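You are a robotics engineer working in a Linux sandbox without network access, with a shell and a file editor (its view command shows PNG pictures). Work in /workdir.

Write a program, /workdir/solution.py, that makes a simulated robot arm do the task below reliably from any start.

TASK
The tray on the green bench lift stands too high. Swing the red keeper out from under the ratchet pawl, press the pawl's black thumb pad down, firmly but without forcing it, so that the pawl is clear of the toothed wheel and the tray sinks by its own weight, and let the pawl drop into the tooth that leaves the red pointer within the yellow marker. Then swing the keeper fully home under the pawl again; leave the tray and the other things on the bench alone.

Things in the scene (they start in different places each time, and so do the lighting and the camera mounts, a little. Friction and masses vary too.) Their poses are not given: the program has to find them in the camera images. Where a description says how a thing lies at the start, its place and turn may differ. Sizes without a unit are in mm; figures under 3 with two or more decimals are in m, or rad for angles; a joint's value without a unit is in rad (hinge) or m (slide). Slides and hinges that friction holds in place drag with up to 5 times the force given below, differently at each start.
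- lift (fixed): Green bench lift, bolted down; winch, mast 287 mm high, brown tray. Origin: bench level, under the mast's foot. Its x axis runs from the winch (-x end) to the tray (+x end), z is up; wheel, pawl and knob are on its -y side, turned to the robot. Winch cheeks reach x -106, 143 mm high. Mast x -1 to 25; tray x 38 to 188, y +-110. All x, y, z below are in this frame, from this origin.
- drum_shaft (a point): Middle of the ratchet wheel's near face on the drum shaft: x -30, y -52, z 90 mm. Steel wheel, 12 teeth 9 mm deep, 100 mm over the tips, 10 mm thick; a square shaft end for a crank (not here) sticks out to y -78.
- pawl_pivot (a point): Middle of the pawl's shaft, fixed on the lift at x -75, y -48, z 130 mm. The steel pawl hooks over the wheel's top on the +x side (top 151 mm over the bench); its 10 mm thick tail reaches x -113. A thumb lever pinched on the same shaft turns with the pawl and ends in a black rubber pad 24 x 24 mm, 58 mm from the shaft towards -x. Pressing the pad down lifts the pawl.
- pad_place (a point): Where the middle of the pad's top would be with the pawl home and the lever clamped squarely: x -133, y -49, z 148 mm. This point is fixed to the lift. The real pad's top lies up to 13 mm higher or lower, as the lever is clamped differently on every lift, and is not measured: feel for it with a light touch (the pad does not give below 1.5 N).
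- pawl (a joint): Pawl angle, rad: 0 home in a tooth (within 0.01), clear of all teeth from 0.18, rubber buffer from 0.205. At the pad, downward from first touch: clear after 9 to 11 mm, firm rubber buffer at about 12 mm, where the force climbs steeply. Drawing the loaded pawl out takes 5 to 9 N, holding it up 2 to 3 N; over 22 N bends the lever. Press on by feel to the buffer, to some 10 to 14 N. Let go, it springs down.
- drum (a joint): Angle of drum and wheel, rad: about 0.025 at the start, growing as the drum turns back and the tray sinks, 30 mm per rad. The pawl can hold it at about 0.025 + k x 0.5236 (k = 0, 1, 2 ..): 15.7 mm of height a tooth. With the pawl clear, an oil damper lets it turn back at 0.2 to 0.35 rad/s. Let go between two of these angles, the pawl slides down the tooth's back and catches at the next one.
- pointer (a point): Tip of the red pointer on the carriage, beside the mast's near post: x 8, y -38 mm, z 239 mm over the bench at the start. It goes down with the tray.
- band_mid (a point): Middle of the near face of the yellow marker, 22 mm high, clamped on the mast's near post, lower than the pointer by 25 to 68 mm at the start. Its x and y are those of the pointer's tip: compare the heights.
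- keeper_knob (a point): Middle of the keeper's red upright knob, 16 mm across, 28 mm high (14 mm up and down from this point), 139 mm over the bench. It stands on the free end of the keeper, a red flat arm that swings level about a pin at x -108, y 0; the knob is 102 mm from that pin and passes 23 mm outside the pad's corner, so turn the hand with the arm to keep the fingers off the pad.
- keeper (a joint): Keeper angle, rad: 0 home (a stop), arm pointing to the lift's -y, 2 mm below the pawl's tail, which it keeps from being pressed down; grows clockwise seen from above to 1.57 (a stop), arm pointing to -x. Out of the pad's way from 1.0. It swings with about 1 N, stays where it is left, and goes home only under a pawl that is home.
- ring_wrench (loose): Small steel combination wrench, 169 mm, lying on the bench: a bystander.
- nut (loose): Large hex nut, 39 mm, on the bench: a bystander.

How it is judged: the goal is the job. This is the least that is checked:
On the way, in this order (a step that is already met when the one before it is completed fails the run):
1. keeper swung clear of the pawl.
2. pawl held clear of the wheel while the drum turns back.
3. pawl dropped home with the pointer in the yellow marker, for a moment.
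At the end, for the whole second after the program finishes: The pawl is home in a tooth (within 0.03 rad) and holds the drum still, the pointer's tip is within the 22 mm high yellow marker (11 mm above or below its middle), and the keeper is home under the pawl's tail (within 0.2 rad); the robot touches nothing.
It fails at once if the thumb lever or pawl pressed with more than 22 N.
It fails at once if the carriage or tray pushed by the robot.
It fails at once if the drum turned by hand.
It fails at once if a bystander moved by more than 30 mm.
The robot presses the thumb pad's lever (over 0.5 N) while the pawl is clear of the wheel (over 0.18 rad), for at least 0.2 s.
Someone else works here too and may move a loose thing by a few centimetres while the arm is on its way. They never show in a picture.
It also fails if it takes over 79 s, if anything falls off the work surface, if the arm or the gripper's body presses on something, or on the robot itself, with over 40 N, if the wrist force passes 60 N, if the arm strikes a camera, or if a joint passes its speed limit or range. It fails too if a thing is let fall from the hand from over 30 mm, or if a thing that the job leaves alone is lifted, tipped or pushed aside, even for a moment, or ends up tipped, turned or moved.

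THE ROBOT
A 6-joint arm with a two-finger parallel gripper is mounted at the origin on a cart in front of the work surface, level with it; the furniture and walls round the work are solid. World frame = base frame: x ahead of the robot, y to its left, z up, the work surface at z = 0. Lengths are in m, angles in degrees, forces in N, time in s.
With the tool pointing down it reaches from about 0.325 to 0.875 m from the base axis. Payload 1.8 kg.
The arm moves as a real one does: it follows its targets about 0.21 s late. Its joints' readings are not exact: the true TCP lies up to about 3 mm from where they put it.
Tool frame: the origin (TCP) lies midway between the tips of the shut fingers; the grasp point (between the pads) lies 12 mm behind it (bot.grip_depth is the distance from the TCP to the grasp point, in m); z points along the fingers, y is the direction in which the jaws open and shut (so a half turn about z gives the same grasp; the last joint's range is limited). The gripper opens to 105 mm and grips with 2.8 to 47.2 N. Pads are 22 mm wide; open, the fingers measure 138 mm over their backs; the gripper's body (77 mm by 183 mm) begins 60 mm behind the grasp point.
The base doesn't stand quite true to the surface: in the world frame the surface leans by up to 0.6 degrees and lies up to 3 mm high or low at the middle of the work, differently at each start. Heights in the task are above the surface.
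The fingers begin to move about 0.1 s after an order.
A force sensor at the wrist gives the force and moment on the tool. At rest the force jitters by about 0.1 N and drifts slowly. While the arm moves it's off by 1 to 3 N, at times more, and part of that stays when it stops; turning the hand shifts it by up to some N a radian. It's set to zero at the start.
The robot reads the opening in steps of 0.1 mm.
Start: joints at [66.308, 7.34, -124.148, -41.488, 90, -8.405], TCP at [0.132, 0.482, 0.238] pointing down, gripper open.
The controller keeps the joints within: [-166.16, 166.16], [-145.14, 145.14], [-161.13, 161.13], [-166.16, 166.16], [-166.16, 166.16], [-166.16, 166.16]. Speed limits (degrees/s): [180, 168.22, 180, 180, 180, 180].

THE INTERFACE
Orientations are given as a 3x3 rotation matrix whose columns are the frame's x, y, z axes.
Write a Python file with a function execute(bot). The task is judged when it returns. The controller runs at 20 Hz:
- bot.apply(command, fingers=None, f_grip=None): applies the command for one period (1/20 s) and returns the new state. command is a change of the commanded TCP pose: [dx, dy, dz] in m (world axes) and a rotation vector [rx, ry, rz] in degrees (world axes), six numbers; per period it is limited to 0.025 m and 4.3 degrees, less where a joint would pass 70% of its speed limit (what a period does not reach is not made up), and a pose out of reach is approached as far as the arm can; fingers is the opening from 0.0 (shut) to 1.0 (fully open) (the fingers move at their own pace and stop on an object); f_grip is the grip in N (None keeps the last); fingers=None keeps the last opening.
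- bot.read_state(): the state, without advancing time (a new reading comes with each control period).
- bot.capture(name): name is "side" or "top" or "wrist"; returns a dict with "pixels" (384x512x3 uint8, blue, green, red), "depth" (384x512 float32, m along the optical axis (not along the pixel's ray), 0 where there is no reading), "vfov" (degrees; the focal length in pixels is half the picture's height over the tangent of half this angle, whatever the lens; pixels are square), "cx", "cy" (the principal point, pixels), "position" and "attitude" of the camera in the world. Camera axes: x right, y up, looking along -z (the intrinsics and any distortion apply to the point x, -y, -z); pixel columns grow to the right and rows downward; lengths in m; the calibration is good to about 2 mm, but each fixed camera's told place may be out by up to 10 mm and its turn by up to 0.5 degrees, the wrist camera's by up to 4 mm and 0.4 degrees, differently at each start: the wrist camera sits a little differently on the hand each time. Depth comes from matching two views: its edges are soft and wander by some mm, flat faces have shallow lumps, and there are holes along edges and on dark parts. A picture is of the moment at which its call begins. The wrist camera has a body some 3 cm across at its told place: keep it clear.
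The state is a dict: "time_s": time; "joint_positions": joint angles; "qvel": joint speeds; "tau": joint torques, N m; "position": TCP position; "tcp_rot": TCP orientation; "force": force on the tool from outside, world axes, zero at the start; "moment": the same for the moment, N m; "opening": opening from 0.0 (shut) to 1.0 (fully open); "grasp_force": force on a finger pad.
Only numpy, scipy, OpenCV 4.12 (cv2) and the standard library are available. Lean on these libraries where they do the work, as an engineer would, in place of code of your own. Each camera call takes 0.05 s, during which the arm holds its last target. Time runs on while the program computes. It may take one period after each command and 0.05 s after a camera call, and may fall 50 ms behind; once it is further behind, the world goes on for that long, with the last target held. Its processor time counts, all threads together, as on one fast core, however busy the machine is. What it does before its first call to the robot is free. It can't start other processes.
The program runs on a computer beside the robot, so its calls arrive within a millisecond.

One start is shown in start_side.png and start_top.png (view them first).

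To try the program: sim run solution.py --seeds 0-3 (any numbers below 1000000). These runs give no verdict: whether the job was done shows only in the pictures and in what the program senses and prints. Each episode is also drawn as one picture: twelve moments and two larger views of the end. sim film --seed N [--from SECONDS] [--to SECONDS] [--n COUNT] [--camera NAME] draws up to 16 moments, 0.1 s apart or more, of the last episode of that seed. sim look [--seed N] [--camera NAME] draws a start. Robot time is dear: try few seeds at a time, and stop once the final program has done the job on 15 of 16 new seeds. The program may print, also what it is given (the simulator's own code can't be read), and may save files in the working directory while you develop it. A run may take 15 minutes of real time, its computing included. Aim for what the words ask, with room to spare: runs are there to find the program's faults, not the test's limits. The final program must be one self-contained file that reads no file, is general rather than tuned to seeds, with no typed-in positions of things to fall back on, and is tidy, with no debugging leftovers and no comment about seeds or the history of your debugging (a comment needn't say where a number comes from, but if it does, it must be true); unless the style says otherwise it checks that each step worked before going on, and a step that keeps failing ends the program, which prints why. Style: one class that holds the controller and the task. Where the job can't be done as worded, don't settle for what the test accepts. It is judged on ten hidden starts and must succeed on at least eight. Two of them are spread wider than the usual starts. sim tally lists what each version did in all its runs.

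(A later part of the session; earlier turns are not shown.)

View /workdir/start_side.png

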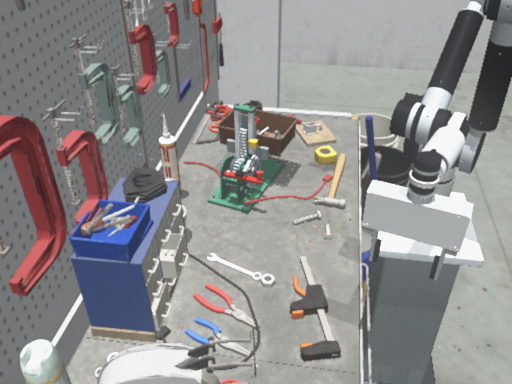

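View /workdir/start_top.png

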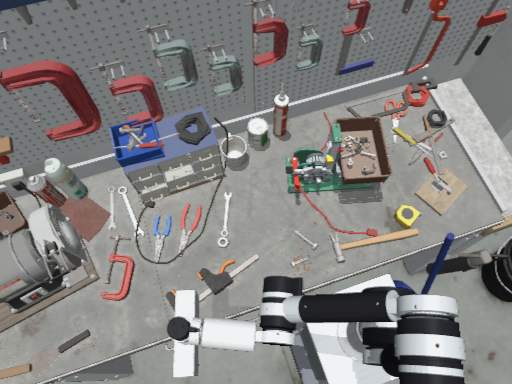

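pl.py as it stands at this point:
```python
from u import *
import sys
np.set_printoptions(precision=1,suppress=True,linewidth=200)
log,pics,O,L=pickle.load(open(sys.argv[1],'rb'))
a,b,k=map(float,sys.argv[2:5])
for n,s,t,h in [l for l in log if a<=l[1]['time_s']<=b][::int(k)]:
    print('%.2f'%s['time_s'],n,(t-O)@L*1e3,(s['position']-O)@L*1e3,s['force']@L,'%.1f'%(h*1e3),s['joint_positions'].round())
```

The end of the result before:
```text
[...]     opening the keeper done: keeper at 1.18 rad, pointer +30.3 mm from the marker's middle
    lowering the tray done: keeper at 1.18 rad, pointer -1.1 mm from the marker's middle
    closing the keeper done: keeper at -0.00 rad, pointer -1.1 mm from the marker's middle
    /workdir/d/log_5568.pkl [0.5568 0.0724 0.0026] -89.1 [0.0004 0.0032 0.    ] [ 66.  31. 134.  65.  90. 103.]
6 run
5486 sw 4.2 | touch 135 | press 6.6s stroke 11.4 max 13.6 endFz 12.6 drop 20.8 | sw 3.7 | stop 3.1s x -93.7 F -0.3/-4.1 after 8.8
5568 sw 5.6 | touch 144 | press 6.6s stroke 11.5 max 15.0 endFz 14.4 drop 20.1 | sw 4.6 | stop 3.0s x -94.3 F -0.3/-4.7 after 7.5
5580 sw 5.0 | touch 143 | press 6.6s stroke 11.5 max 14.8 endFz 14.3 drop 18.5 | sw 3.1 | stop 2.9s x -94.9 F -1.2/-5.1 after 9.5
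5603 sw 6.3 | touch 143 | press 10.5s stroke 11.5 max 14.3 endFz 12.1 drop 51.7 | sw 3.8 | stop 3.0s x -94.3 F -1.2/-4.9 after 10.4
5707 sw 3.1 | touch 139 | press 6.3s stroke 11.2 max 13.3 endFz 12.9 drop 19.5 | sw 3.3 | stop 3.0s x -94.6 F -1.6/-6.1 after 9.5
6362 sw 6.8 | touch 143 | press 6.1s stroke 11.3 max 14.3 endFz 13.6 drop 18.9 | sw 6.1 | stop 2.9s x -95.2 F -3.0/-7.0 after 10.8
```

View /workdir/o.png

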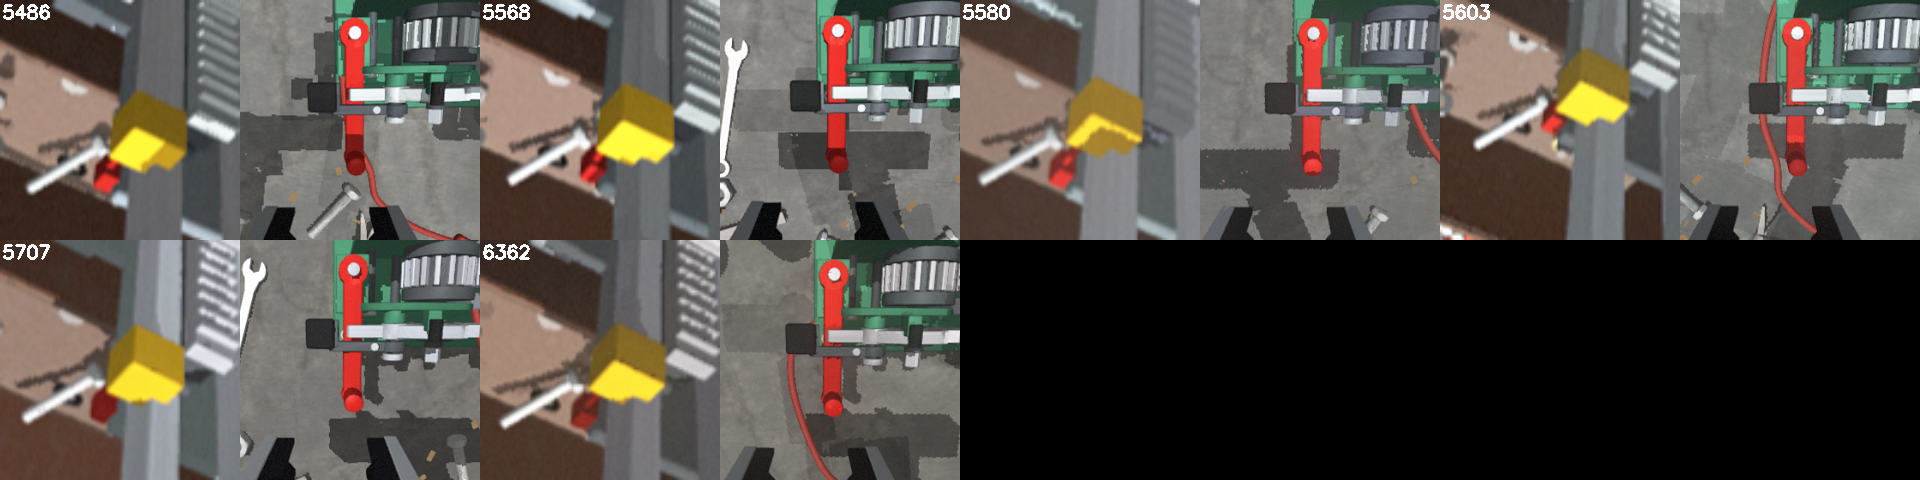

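```bash
cd /workdir; sim run solution.py --seeds 106-110 | grep -v -e printed -e opening; sim run solution.py --seeds 111-115 | grep -v -e printed -e "opening the keeper done"; sim tally
```

```text
seed 106: ran (48.45 s)
  peaks (forces smoothed over 0.04 s; joint_speed as a share of its limit): {'wrist_N': 13.95, 'joint_speed': 0.48}
    finding the lift done: keeper at 0.00 rad, pointer +54.0 mm from the marker's middle
    lowering the tray done: keeper at 1.18 rad, pointer +5.9 mm from the marker's middle
    closing the keeper done: keeper at -0.01 rad, pointer +5.9 mm from the marker's middle
seed 107: ran (47.95 s)
  peaks (forces smoothed over 0.04 s; joint_speed as a share of its limit): {'wrist_N': 15.69, 'joint_speed': 0.5}
    finding the lift done: keeper at 0.13 rad, pointer +50.5 mm from the marker's middle
    lowering the tray done: keeper at 1.17 rad, pointer +3.6 mm from the marker's middle
    closing the keeper done: keeper at 0.00 rad, pointer +3.6 mm from the marker's middle
seed 108: ran (53.5 s)
  peaks (forces smoothed over 0.04 s; joint_speed as a share of its limit): {'wrist_N': 12.9, 'joint_speed': 0.46}
    finding the lift done: keeper at 0.14 rad, pointer +57.5 mm from the marker's middle
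    lowering the tray done: keeper at 1.19 rad, pointer -4.9 mm from the marker's middle
    closing the keeper done: keeper at -0.00 rad, pointer -4.9 mm from the marker's middle
seed 109: ran (50.55 s)
  peaks (forces smoothed over 0.04 s; joint_speed as a share of its limit): {'wrist_N': 14.43, 'joint_speed': 0.47}
    finding the lift done: keeper at 0.15 rad, pointer +62.2 mm from the marker's middle
    lowering the tray done: keeper at 1.18 rad, pointer -1.4 mm from the marker's middle
    closing the keeper done: keeper at 0.00 rad, pointer -1.4 mm from the marker's middle
seed 110: ran (49.95 s)
  peaks (forces smoothed over 0.04 s; joint_speed as a share of its limit): {'wrist_N': 13.82, 'joint_speed': 0.48}
    finding the lift done: keeper at 0.06 rad, pointer +65.5 mm from the marker's middle
    lowering the tray done: keeper at 1.18 rad, pointer +1.7 mm from the marker's middle
    closing the keeper done: keeper at -0.01 rad, pointer +1.7 mm from the marker's middle
seed 106 drawn, picture: /workdir/pics/film_34_106.png
seed 107 drawn, picture: /workdir/pics/film_34_107.png
seed 108 drawn, picture: /workdir/pics/film_34_108.png
seed 109 drawn, picture: /workdir/pics/film_34_109.png
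seed 110 drawn, picture: /workdir/pics/film_34_110.png
5 run
seed 111: ran (47.2 s)
  peaks (forces smoothed over 0.04 s; joint_speed as a share of its limit): {'wrist_N': 14.51, 'joint_speed': 0.49}
    finding the lift done: keeper at 0.03 rad, pointer +34.2 mm from the marker's middle
    lowering the tray done: keeper at 1.18 rad, pointer +2.2 mm from the marker's middle
    closing the keeper done: keeper at 0.01 rad, pointer +2.2 mm from the marker's middle
seed 112: ran (60.85 s)
  peaks (forces smoothed over 0.04 s; joint_speed as a share of its limit): {'wrist_N': 30.62, 'joint_speed': 0.46}
    finding the lift done: keeper at 0.10 rad, pointer +33.0 mm from the marker's middle
    lowering the tray done: keeper at 1.19 rad, pointer +0.6 mm from the marker's middle
    closing the keeper failed: the keeper stopped 1.15 rad short of home
    closing the keeper failed: the keeper stopped 1.16 rad short of home
    closing the keeper failed: the keeper stopped 1.16 rad short of home
    Stopping: closing the keeper keeps failing.
seed 113: ran (50.65 s)
  peaks (forces smoothed over 0.04 s; joint_speed as a share of its limit): {'wrist_N': 13.82, 'joint_speed': 0.46}
    finding the lift done: keeper at 0.15 rad, pointer +52.6 mm from the marker's middle
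    lowering the tray done: keeper at 1.19 rad, pointer +4.8 mm from the marker's middle
    closing the keeper done: keeper at 0.01 rad, pointer +4.8 mm from the marker's middle
seed 114: ran (51.6 s)
  peaks (forces smoothed over 0.04 s; joint_speed as a share of its limit): {'wrist_N': 15.52, 'joint_speed': 0.49}
    finding the lift done: keeper at 0.02 rad, pointer +49.8 mm from the marker's middle
    lowering the tray done: keeper at 1.17 rad, pointer +3.0 mm from the marker's middle
    closing the keeper done: keeper at 0.01 rad, pointer +3.0 mm from the marker's middle
seed 115: ran (48.2 s)
  peaks (forces smoothed over 0.04 s; joint_speed as a share of its limit): {'wrist_N': 15.46, 'joint_speed': 0.47}
    finding the lift done: keeper at 0.07 rad, pointer +41.1 mm from the marker's middle
    lowering the tray done: keeper at 1.18 rad, pointer -5.9 mm from the marker's middle
    closing the keeper done: keeper at 0.01 rad, pointer -5.9 mm from the marker's middle
seed 111 drawn, picture: /workdir/pics/film_39_111.png
seed 112 drawn, picture: /workdir/pics/film_39_112.png
seed 113 drawn, picture: /workdir/pics/film_39_113.png
seed 114 drawn, picture: /workdir/pics/film_39_114.png
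seed 115 drawn, picture: /workdir/pics/film_39_115.png
5 run
version 1, cap.py: 4 runs, on seeds 0-3; peak wrist force 0 N, highest fall 0 mm, largest shift of a thing to be left alone 0 mm
version 2, ex.py: 2 runs, on seeds 1-2; peak wrist force 1 N, highest fall 0 mm, largest shift of a thing to be left alone 0 mm
version 3, cap.py: 12 runs, on seeds 4-15; peak wrist force 0 N, highest fall 0 mm, largest shift of a thing to be left alone 0 mm
version 4, dbg.py: 1 runs, on seeds 1; peak wrist force 14 N, highest fall 0 mm, largest shift of a thing to be left alone 0 mm
version 5, dbg.py: 1 runs, on seeds 1; peak wrist force 85 N, highest fall 0 mm, largest shift of a thing to be left alone 0 mm
version 6, dbg.py: 3 runs, on seeds 5,8,12; peak wrist force 17 N, highest fall 0 mm, largest shift of a thing to be left alone 0 mm
version 7, dbg.py: 6 runs, on seeds 100-105; peak wrist force 15 N, highest fall 0 mm, largest shift of a thing to be left alone 0 mm
version 8, solution.py as it stands: 10 runs, on seeds 106-115; peak wrist force 31 N, highest fall 0 mm, largest shift of a thing to be left alone 0 mm
```

```bash
cd /workdir; rm d/log*; sim run dbg.py --seeds 112 | tail -5; python3 pl.py d/log_* 35 47 2 | cut -c1-140
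```

View /workdir/pics/film_39_112.png

```text
    closing the keeper failed: the keeper stopped 1.16 rad short of home
    Stopping: closing the keeper keeps failing.
    /workdir/d/log_5995.pkl [ 0.5996  0.0118 -0.0035] -106.2 [-0.0001  0.0022  0.    ] [ 66.  40. 124.  71.  90. 101.]
seed 112 drawn, picture: /workdir/pics/film_40_112.png
1 run
35.00 move [-125.  -102.3  297.1] [-129.2 -106.3  311.9] [ 0.4 -0.5 -0.4] 115.0 [  16.   11. -103.  -20.   74.  -52.]
35.10 move [-125.  -102.6  291. ] [-129.5 -106.3  306.7] [0.6 1.2 0.4] 115.0 [  15.   12. -103.  -20.   76.  -45.]
35.20 move [-125.  -102.9  284.9] [-129.7 -106.2  302.2] [ 0.5  0.7 -0.5] 115.0 [  15.   12. -103.  -20.   77.  -37.]
35.30 move [-125.  -103.2  279. ] [-130.2 -105.6  297.8] [-0.4  0.   0.3] 115.0 [  14.   12. -103.  -20.   79.  -30.]
35.40 move [-125.  -103.5  273.3] [-130.2 -105.9  291.7] [ 0.1 -0.8  0.3] 115.0 [  14.   13. -104.  -22.   80.  -23.]
35.50 move [-125.  -103.8  267.9] [-130.2 -106.1  285.8] [-0.1 -0.7  0.4] 115.0 [  13.   13. -105.  -23.   82.  -16.]
35.60 move [-125.  -104.1  262.9] [-130.2 -106.3  280.1] [ 1.2 -0.3 -0.3] 115.0 [  12.   13. -106.  -25.   83.   -9.]
35.70 move [-125.  -104.3  258.4] [-130.2 -106.5  274.7] [ 0.  -0.1 -0.4] 115.0 [  12.   13. -107.  -27.   85.   -3.]
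35.80 move [-125.  -104.5  254.4] [-130.2 -106.7  269.7] [0.6 0.8 0.1] 115.0 [  11.   13. -109.  -29.   86.    3.]
35.90 move [-125.  -104.7  251.1] [-130.1 -106.9  265.2] [0.6 0.9 0.4] 115.0 [  11.   13. -110.  -31.   87.    8.]
36.00 move [-125.  -104.8  248.5] [-130.1 -107.1  261.2] [ 1.4  1.  -0.4] 115.0 [  11.   13. -111.  -33.   88.   13.]
36.10 move [-125.  -104.9  246.6] [-130.1 -107.3  257.9] [ 1.1  0.8 -0.3] 115.0 [  10.   14. -112.  -35.   88.   17.]
36.20 move [-125.  -105.   245.4] [-130.  -107.4  255.1] [ 0.7  0.4 -0.4] 115.0 [  10.   14. -113.  -36.   89.   20.]
36.30 move [-125. -105.  245.] [-130.  -107.5  253.1] [ 0.6 -0.1  0.1] 115.0 [  10.   14. -113.  -37.   89.   23.]
36.40 hold [-125. -105.  245.] [-129.9 -107.4  251.7] [ 0.9 -0.1  0.9] 115.0 [  10.   14. -114.  -38.   90.   24.]
36.50 hold [-125. -105.  245.] [-128.6 -106.7  249.6] [0.9 0.1 0.5] 115.0 [  10.   14. -114.  -38.   90.   25.]
36.60 hold [-125. -105.  245.] [-127.2 -106.   247.7] [0.7 0.2 0.7] 115.0 [  10.   14. -114.  -38.   90.   25.]
36.70 hold [-125. -105.  245.] [-126.3 -105.4  246.7] [0.5 0.4 0.4] 115.0 [   9.   14. -114.  -39.   90.   25.]
36.85 move [-126.1 -104.   244.1] [-125.8 -105.   246.3] [1.  0.3 0.1] 115.0 [   9.   14. -114.  -39.   90.   26.]
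36.95 move [-129.5 -101.1  241.3] [-126.  -104.4  246.1] [ 0.9  0.3 -0.1] 115.0 [   9.   14. -114.  -39.   90.   26.]
37.05 move [-134.8  -96.5  236.8] [-127.1 -102.4  245.2] [ 0.1 -0.8  0.3] 115.0 [   9.   15. -114.  -40.   90.   28.]
37.15 move [-141.8  -90.5  231. ] [-129.1  -98.5  242.7] [1.  0.1 0.7] 115.0 [   9.   15. -114.  -41.   90.   31.]
37.25 move [-150.1  -83.3  224. ] [-132.1  -92.5  238.6] [ 0.8 -0.5 -0.2] 115.0 [   9.   17. -114.  -43.   90.   35.]
37.35 move [-159.2  -75.4  216.4] [-138.2  -86.3  232.9] [ 2.1 -0.3  1.3] 115.0 [  10.   18. -114.  -46.   90.   41.]
37.45 move [-168.6  -67.3  208.6] [-145.5  -80.2  225. ] [ 1.6  0.5 -0.2] 115.0 [  10.   20. -114.  -49.   90.   48.]
37.55 move [-177.7  -59.4  201. ] [-152.8  -74.8  214.9] [0.2 1.2 1.1] 115.0 [  11.   22. -114.  -52.   89.   56.]
37.65 move [-186.   -52.2  194. ] [-161.   -68.2  205.5] [ 0.1 -0.5 -0.2] 115.0 [  12.   25. -114.  -55.   88.   64.]
37.75 move [-193.   -46.2  188.2] [-169.7  -60.5  198. ] [1.7 1.2 0.6] 115.0 [  12.   27. -113.  -58.   87.   72.]
37.85 move [-198.3  -41.6  183.7] [-177.6  -53.6  190.8] [1.2 0.8 0.6] 115.0 [  13.   29. -112.  -60.   86.   80.]
37.95 move [-201.6  -38.7  180.9] [-184.3  -47.9  184.6] [ 1.4 -0.4  0.5] 115.0 [  14.   31. -111.  -62.   85.   86.]
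38.05 move [-202.8  -37.7  180. ] [-189.6  -43.5  179.8] [1.3 0.2 0.2] 115.0 [  14.   32. -111.  -63.   84.   91.]
38.15 hold [-202.8  -37.7  180. ] [-192.9  -40.8  176.6] [1.4 0.4 0. ] 115.0 [  14.   33. -110.  -64.   84.   94.]
38.25 hold [-202.8  -37.7  180. ] [-194.9  -39.2  175.8] [ 1.  -0.3 -0.1] 115.0 [  15.   34. -110.  -64.   83.   95.]
38.35 hold [-202.8  -37.7  180. ] [-197.8  -37.9  178. ] [1.  0.1 0.2] 115.0 [  15.   34. -109.  -64.   83.   96.]
38.45 hold [-202.8  -37.7  180. ] [-200.3  -37.6  179.9] [0.8 0.2 0.1] 115.0 [  15.   34. -109.  -64.   83.   96.]
38.55 move [-202.8  -37.7  179.1] [-201.9  -37.7  180.7] [ 0.7  0.3 -0.3] 115.0 [  15.   34. -109.  -64.   83.   96.]
38.65 move [-202.8  -37.7  176.5] [-202.7  -37.7  180.9] [ 0.6 -0.   0.4] 115.0 [  15.   34. -109.  -64.   83.   96.]
38.75 move [-202.8  -37.7  172.4] [-203.2  -37.6  179.6] [ 0.5  0.6 -0. ] 115.0 [  15.   34. -109.  -64.   83.   96.]
38.85 move [-202.8  -37.7  167.1] [-203.6  -37.2  177.4] [ 0.8  0.4 -0. ] 115.0 [  15.   34. -109.  -65.   83.   96.]
38.95 move [-202.8  -37.7  161.1] [-204.1  -36.4  174.2] [1.  0.3 0.3] 115.0 [  15.   35. -109.  -65.   83.   96.]
39.05 move [-202.8  -37.7  154.9] [-204.6  -35.5  170.1] [ 0.9  0.  -0.1] 115.0 [  15.   36. -109.  -66.   83.   96.]
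39.15 move [-202.8  -37.7  148.9] [-205.   -35.   164.8] [ 1.  -0.8  0.1] 115.0 [  15.   36. -109.  -67.   83.   96.]
39.25 move [-202.8  -37.7  143.6] [-204.3  -36.1  157.4] [ 0.5  0.4 -0. ] 115.0 [  15.   37. -109.  -68.   83.   96.]
39.35 move [-202.8  -37.7  139.5] [-203.8  -36.8  150.7] [ 0.3  0.1 -0.1] 115.0 [  15.   38. -110.  -69.   83.   96.]
39.45 move [-202.8  -37.7  136.9] [-203.6  -37.2  145.3] [0.6 0.2 0.4] 115.0 [  15.   38. -110.  -69.   83.   96.]
39.55 move [-202.8  -37.7  136. ] [-203.5  -37.5  141.1] [ 1.  -0.1  0.3] 115.0 [  15.   39. -110.  -70.   83.   96.]
39.65 hold [-202.8  -37.7  136. ] [-203.4  -37.6  138.6] [ 0.6 -0.5 -0.1] 115.0 [  15.   39. -110.  -70.   83.   96.]
39.75 hold [-202.8  -37.7  136. ] [-203.4  -37.6  137.6] [ 0.8 -0.1  0.1] 115.0 [  15.   39. -110.  -71.   83.   96.]
39.85 hold [-202.8  -37.7  136. ] [-203.4  -37.5  137.5] [ 0.8 -0.3  0.1] 115.0 [  15.   39. -110.  -71.   83.   96.]
39.95 swing [-202.6  -38.2  136. ] [-203.4  -37.5  137.5] [ 0.7 -0.2 -0. ] 115.0 [  15.   39. -110.  -71.   83.   96.]
40.05 swing [-202.   -39.6  136. ] [-203.3  -37.7  137.3] [ 1.1  0.2 -0.1] 115.0 [  15.   39. -110.  -71.   83.   96.]
40.15 swing [-201.  -42.  136.] [-203.   -38.3  136.6] [0.3 0.5 0. ] 115.0 [  15.   39. -110.  -71.   83.   96.]
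40.25 swing [-199.4  -45.2  136. ] [-202.3  -39.5  135.3] [0.9 0.5 0.3] 115.0 [  15.   39. -110.  -71.   83.   95.]
40.35 swing [-197.4  -49.1  136. ] [-201.1  -42.4  133.2] [9.2 5.7 0.7] 115.0 [  15.   39. -111.  -70.   83.   94.]
40.45 move [-196.4  -50.8  136. ] [-198.7  -44.9  134. ] [23.3 16.7 -1.3] 115.0 [  15.   39. -111.  -70.   83.   93.]
40.55 move [-198.   -47.2  136. ] [-196.6  -46.8  135.4] [23.8 16.4 -0.8] 115.0 [  15.   38. -111.  -69.   83.   92.]
40.65 move [-200.6  -41.3  136. ] [-196.2  -47.5  135.8] [29.6  3.8  3. ] 115.0 [  15.   38. -111.  -69.   83.   92.]
40.75 move [-203.2  -35.4  136. ] [-197.3  -48.   135.7] [5.1 1.  1.1] 115.0 [  15.   38. -111.  -69.   84.   92.]
40.85 move [-204.9  -31.8  136. ] [-199.3  -45.7  135.2] [ 1.5  0.5 -0.6] 115.0 [  15.   38. -111.  -69.   84.   94.]
40.95 hold [-205.1  -31.3  136. ] [-201.   -41.1  134.6] [ 1.  -0.1 -0.2] 115.0 [  15.   39. -110.  -69.   84.   96.]
41.05 hold [-205.1  -31.3  136. ] [-202.3  -37.   134.6] [ 0.7  0.2 -0.4] 115.0 [  15.   40. -110.  -70.   83.   98.]
41.15 hold [-205.1  -31.3  136. ] [-203.5  -34.   135.4] [ 1.1  0.4 -0.2] 115.0 [  15.   40. -109.  -70.   83.   98.]
41.25 hold [-205.1  -31.3  136. ] [-204.2  -32.5  136.1] [ 0.9  0.1 -0.2] 115.0 [  15.   40. -109.  -70.   83.   99.]
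41.35 move [-205.1  -31.3  136.6] [-205.3  -32.2  136.6] [ 0.8  0.2 -0.5] 115.0 [  15.   40. -109.  -70.   83.   99.]
41.45 move [-205.1  -31.3  141.5] [-205.7  -31.9  136.9] [ 0.7 -0.3 -0.5] 115.0 [  15.   40. -109.  -70.   83.   99.]
41.55 move [-205.1  -31.3  150.2] [-205.9  -31.5  137.3] [ 0.7 -0.3 -0.9] 115.0 [  15.   40. -109.  -70.   83.   99.]
41.65 move [-205.1  -31.3  160.7] [-205.7  -31.9  138.9] [ 0.8 -0.2 -1.4] 115.0 [  15.   40. -109.  -69.   83.   99.]
41.75 move [-205.1  -31.3  170.5] [-205.7  -31.9  147.5] [ 0.2 -0.5 -1.2] 115.0 [  15.   39. -108.  -68.   83.   99.]
41.85 move [-205.1  -31.3  177.5] [-206.1  -31.1  160.4] [0.5 0.3 0.5] 115.0 [  15.   37. -108.  -67.   83.   99.]
41.95 move [-205.1  -31.3  180. ] [-206.4  -30.7  171.4] [ 0.7 -0.3  0.2] 115.0 [  15.   36. -108.  -65.   83.   99.]
42.05 move [-204.   -32.3  180.9] [-206.3  -30.8  178.1] [ 0.9  0.1 -0.2] 115.0 [  15.   35. -108.  -64.   83.   99.]
42.15 move [-200.8  -35.2  183.5] [-205.9  -31.4  180.4] [ 0.7  0.2 -0.6] 115.0 [  15.   35. -108.  -64.   83.   99.]
42.25 move [-195.7  -39.9  187.6] [-206.2  -32.3  183.1] [ 0.7  0.3 -0.3] 115.0 [  15.   34. -108.  -63.   83.   97.]
42.35 move [-189.   -46.1  193.1] [-206.4  -35.2  187.7] [0.3 0.3 0.4] 115.0 [  15.   33. -108.  -63.   84.   94.]
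42.45 move [-180.9  -53.5  199.6] [-202.3  -40.3  191.7] [ 0.6 -0.4 -0.5] 115.0 [  15.   32. -109.  -62.   85.   90.]
42.55 move [-172.   -61.7  206.9] [-195.8  -46.2  197. ] [ 2.  1. -0.] 115.0 [  14.   30. -110.  -61.   86.   84.]
42.65 move [-162.7  -70.3  214.4] [-188.   -53.   203.6] [-0.2  1.2  0.1] 115.0 [  14.   28. -111.  -59.   87.   76.]
42.75 move [-153.6  -78.7  221.8] [-179.3  -60.6  210.9] [1.  0.3 0.5] 115.0 [  13.   26. -112.  -56.   88.   69.]
42.85 move [-145.   -86.6  228.7] [-170.2  -68.5  218.6] [-0.3  0.5 -0.1] 115.0 [  12.   24. -113.  -53.   88.   60.]
42.95 move [-137.6  -93.4  234.8] [-161.2  -76.4  226.3] [-0.3  0.1  0.3] 115.0 [  12.   22. -113.  -50.   89.   52.]
43.05 move [-131.6  -98.9  239.7] [-152.9  -83.8  233.5] [ 0.3 -0.2  0.4] 115.0 [  11.   19. -113.  -47.   89.   45.]
43.15 move [-127.4 -102.8  243. ] [-145.5  -90.4  239.8] [ 0.8  0.8 -0.6] 115.0 [  11.   18. -114.  -44.   90.   38.]
43.25 move [-125.3 -104.8  244.8] [-139.6  -95.8  244.8] [ 0.4 -0.5 -0.8] 115.0 [  10.   16. -114.  -42.   90.   33.]
43.35 hold [-125. -105.  245.] [-135.4  -99.6  248.4] [1.  0.5 0.4] 115.0 [  10.   15. -114.  -40.   90.   29.]
43.45 hold [-125. -105.  245.] [-133.1 -101.8  250.3] [1.  0.3 0.9] 115.0 [  10.   15. -114.  -39.   90.   27.]
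43.55 hold [-125. -105.  245.] [-130.9 -103.5  249.4] [ 1.   0.4 -0.3] 115.0 [  10.   14. -114.  -39.   90.   26.]
43.65 hold [-125. -105.  245.] [-128.6 -104.5  247.3] [ 0.8  0.2 -0.5] 115.0 [  10.   14. -114.  -39.   90.   26.]
43.80 move [-125. -105.  245.] [-126.6 -104.7  246.2] [ 1.   0.2 -0.4] 115.0 [   9.   14. -114.  -39.   90.   26.]
43.90 move [-125. -105.  245.] [-126.  -104.7  246.1] [ 1.1  0.2 -0.1] 115.0 [   9.   14. -114.  -39.   90.   26.]
44.00 move [-125. -105.  245.] [-125.8 -104.7  246.1] [ 1.   0.4 -0.1] 115.0 [   9.   14. -114.  -39.   90.   26.]
44.10 move [-125. -105.  245.] [-125.6 -104.8  246. ] [1.1 0.4 0. ] 115.0 [   9.   14. -114.  -39.   90.   26.]
44.20 move [-125. -105.  245.] [-125.6 -104.8  246. ] [ 1.  -0.  -0.1] 115.0 [   9.   14. -114.  -39.   90.   26.]
44.30 hold [-125. -105.  245.] [-125.6 -104.9  245.9] [ 1.1  0.1 -0.3] 115.0 [   9.   14. -114.  -39.   90.   26.]
44.40 hold [-125. -105.  245.] [-125.6 -104.9  245.9] [1.1 0.3 0. ] 115.0 [   9.   14. -114.  -39.   90.   26.]
44.50 hold [-125. -105.  245.] [-125.6 -104.9  245.9] [ 0.9  0.3 -0. ] 115.0 [   9.   14. -114.  -39.   90.   26.]
44.60 hold [-125. -105.  245.] [-125.6 -104.9  245.9] [1.1 0.4 0.1] 115.0 [   9.   14. -114.  -39.   90.   26.]
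44.75 move [-125.3 -104.8  244.8] [-125.6 -104.9  245.9] [ 0.8  0.2 -0.2] 115.0 [   9.   14. -114.  -39.   90.   26.]
44.85 move [-127.5 -102.9  242.9] [-125.6 -105.   245.9] [ 1.1  0.3 -0.2] 115.0 [   9.   14. -114.  -39.   90.   26.]
44.95 move [-131.8  -99.4  239.2] [-125.5 -105.1  245.7] [ 0.5  0.2 -0.1] 115.0 [   9.   14. -114.  -39.   90.   26.]
45.05 move [-137.9  -94.3  234.1] [-127.  -102.1  247. ] [1.6 0.1 1.6] 115.0 [   9.   15. -114.  -40.   90.   29.]
45.15 move [-145.4  -87.9  227.6] [-129.4  -97.2  244.5] [1.4 0.4 1.2] 115.0 [   9.   15. -114.  -41.   90.   32.]
45.25 move [-154.   -80.7  220.3] [-133.9  -91.3  239.4] [0.8 0.  0.1] 115.0 [   9.   17. -114.  -44.   90.   38.]
45.35 move [-163.2  -73.1  212.5] [-141.   -85.4  232.7] [-0.7 -1.  -1. ] 115.0 [  10.   19. -114.  -47.   90.   44.]
45.45 move [-172.3  -65.5  204.7] [-148.3  -79.7  223.8] [-0.2  1.   1.2] 115.0 [  10.   21. -114.  -50.   89.   51.]
45.55 move [-180.9  -58.3  197.4] [-155.7  -74.6  213.4] [1.2 0.6 0. ] 115.0 [  11.   23. -114.  -53.   89.   59.]
45.65 move [-188.5  -52.   190.9] [-164.2  -67.4  205.2] [ 0.7 -0.3  0.3] 115.0 [  12.   25. -114.  -56.   88.   67.]
45.75 move [-194.6  -46.9  185.8] [-172.4  -60.3  197.9] [ 0.9  0.7 -0.4] 115.0 [  13.   27. -113.  -58.   87.   75.]
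45.85 move [-198.8  -43.3  182.1] [-179.7  -54.2  191.2] [0.5 1.1 0.7] 115.0 [  13.   29. -112.  -60.   86.   82.]
45.95 move [-201.   -41.4  180.2] [-185.7  -49.3  185.8] [ 0.3  1.3 -0.2] 115.0 [  14.   31. -111.  -61.   85.   87.]
46.05 hold [-201.3  -41.2  180. ] [-189.9  -45.9  181.8] [ 0.6  0.1 -0.7] 115.0 [  14.   32. -111.  -62.   84.   91.]
46.15 hold [-201.3  -41.2  180. ] [-192.3  -44.   179.7] [ 0.3 -0.3 -0.1] 115.0 [  14.   33. -110.  -63.   84.   93.]
46.25 hold [-201.3  -41.2  180. ] [-194.9  -42.1  180.5] [ 1.  -0.2  0.3] 115.0 [  15.   33. -110.  -63.   84.   94.]
46.35 hold [-201.3  -41.2  180. ] [-197.8  -41.3  181.2] [0.9 0.4 0.7] 115.0 [  15.   33. -110.  -63.   84.   94.]
46.45 move [-201.3  -41.2  179.8] [-199.7  -41.4  181.1] [ 1.1  0.1 -0.3] 115.0 [  15.   33. -109.  -63.   83.   95.]
46.55 move [-201.3  -41.2  178. ] [-200.8  -41.4  180.9] [ 0.8 -0.2 -0.2] 115.0 [  15.   33. -109.  -63.   83.   95.]
46.65 move [-201.3  -41.2  174.6] [-201.4  -41.3  180.3] [ 1.1 -0.  -0.1] 115.0 [  15.   33. -109.  -63.   83.   95.]
46.75 move [-201.3  -41.2  169.9] [-201.9  -41.   178.9] [0.5 0.4 0.1] 115.0 [  15.   34. -109.  -64.   83.   95.]
46.85 move [-201.3  -41.2  164.2] [-202.4  -40.3  176.2] [ 1.3 -0.4  0.5] 115.0 [  15.   34. -109.  -64.   83.   95.]
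46.95 move [-201.3  -41.2  158. ] [-202.9  -39.4  172.4] [ 1.   0.1 -0.3] 115.0 [  15.   35. -109.  -65.   83.   95.]
```

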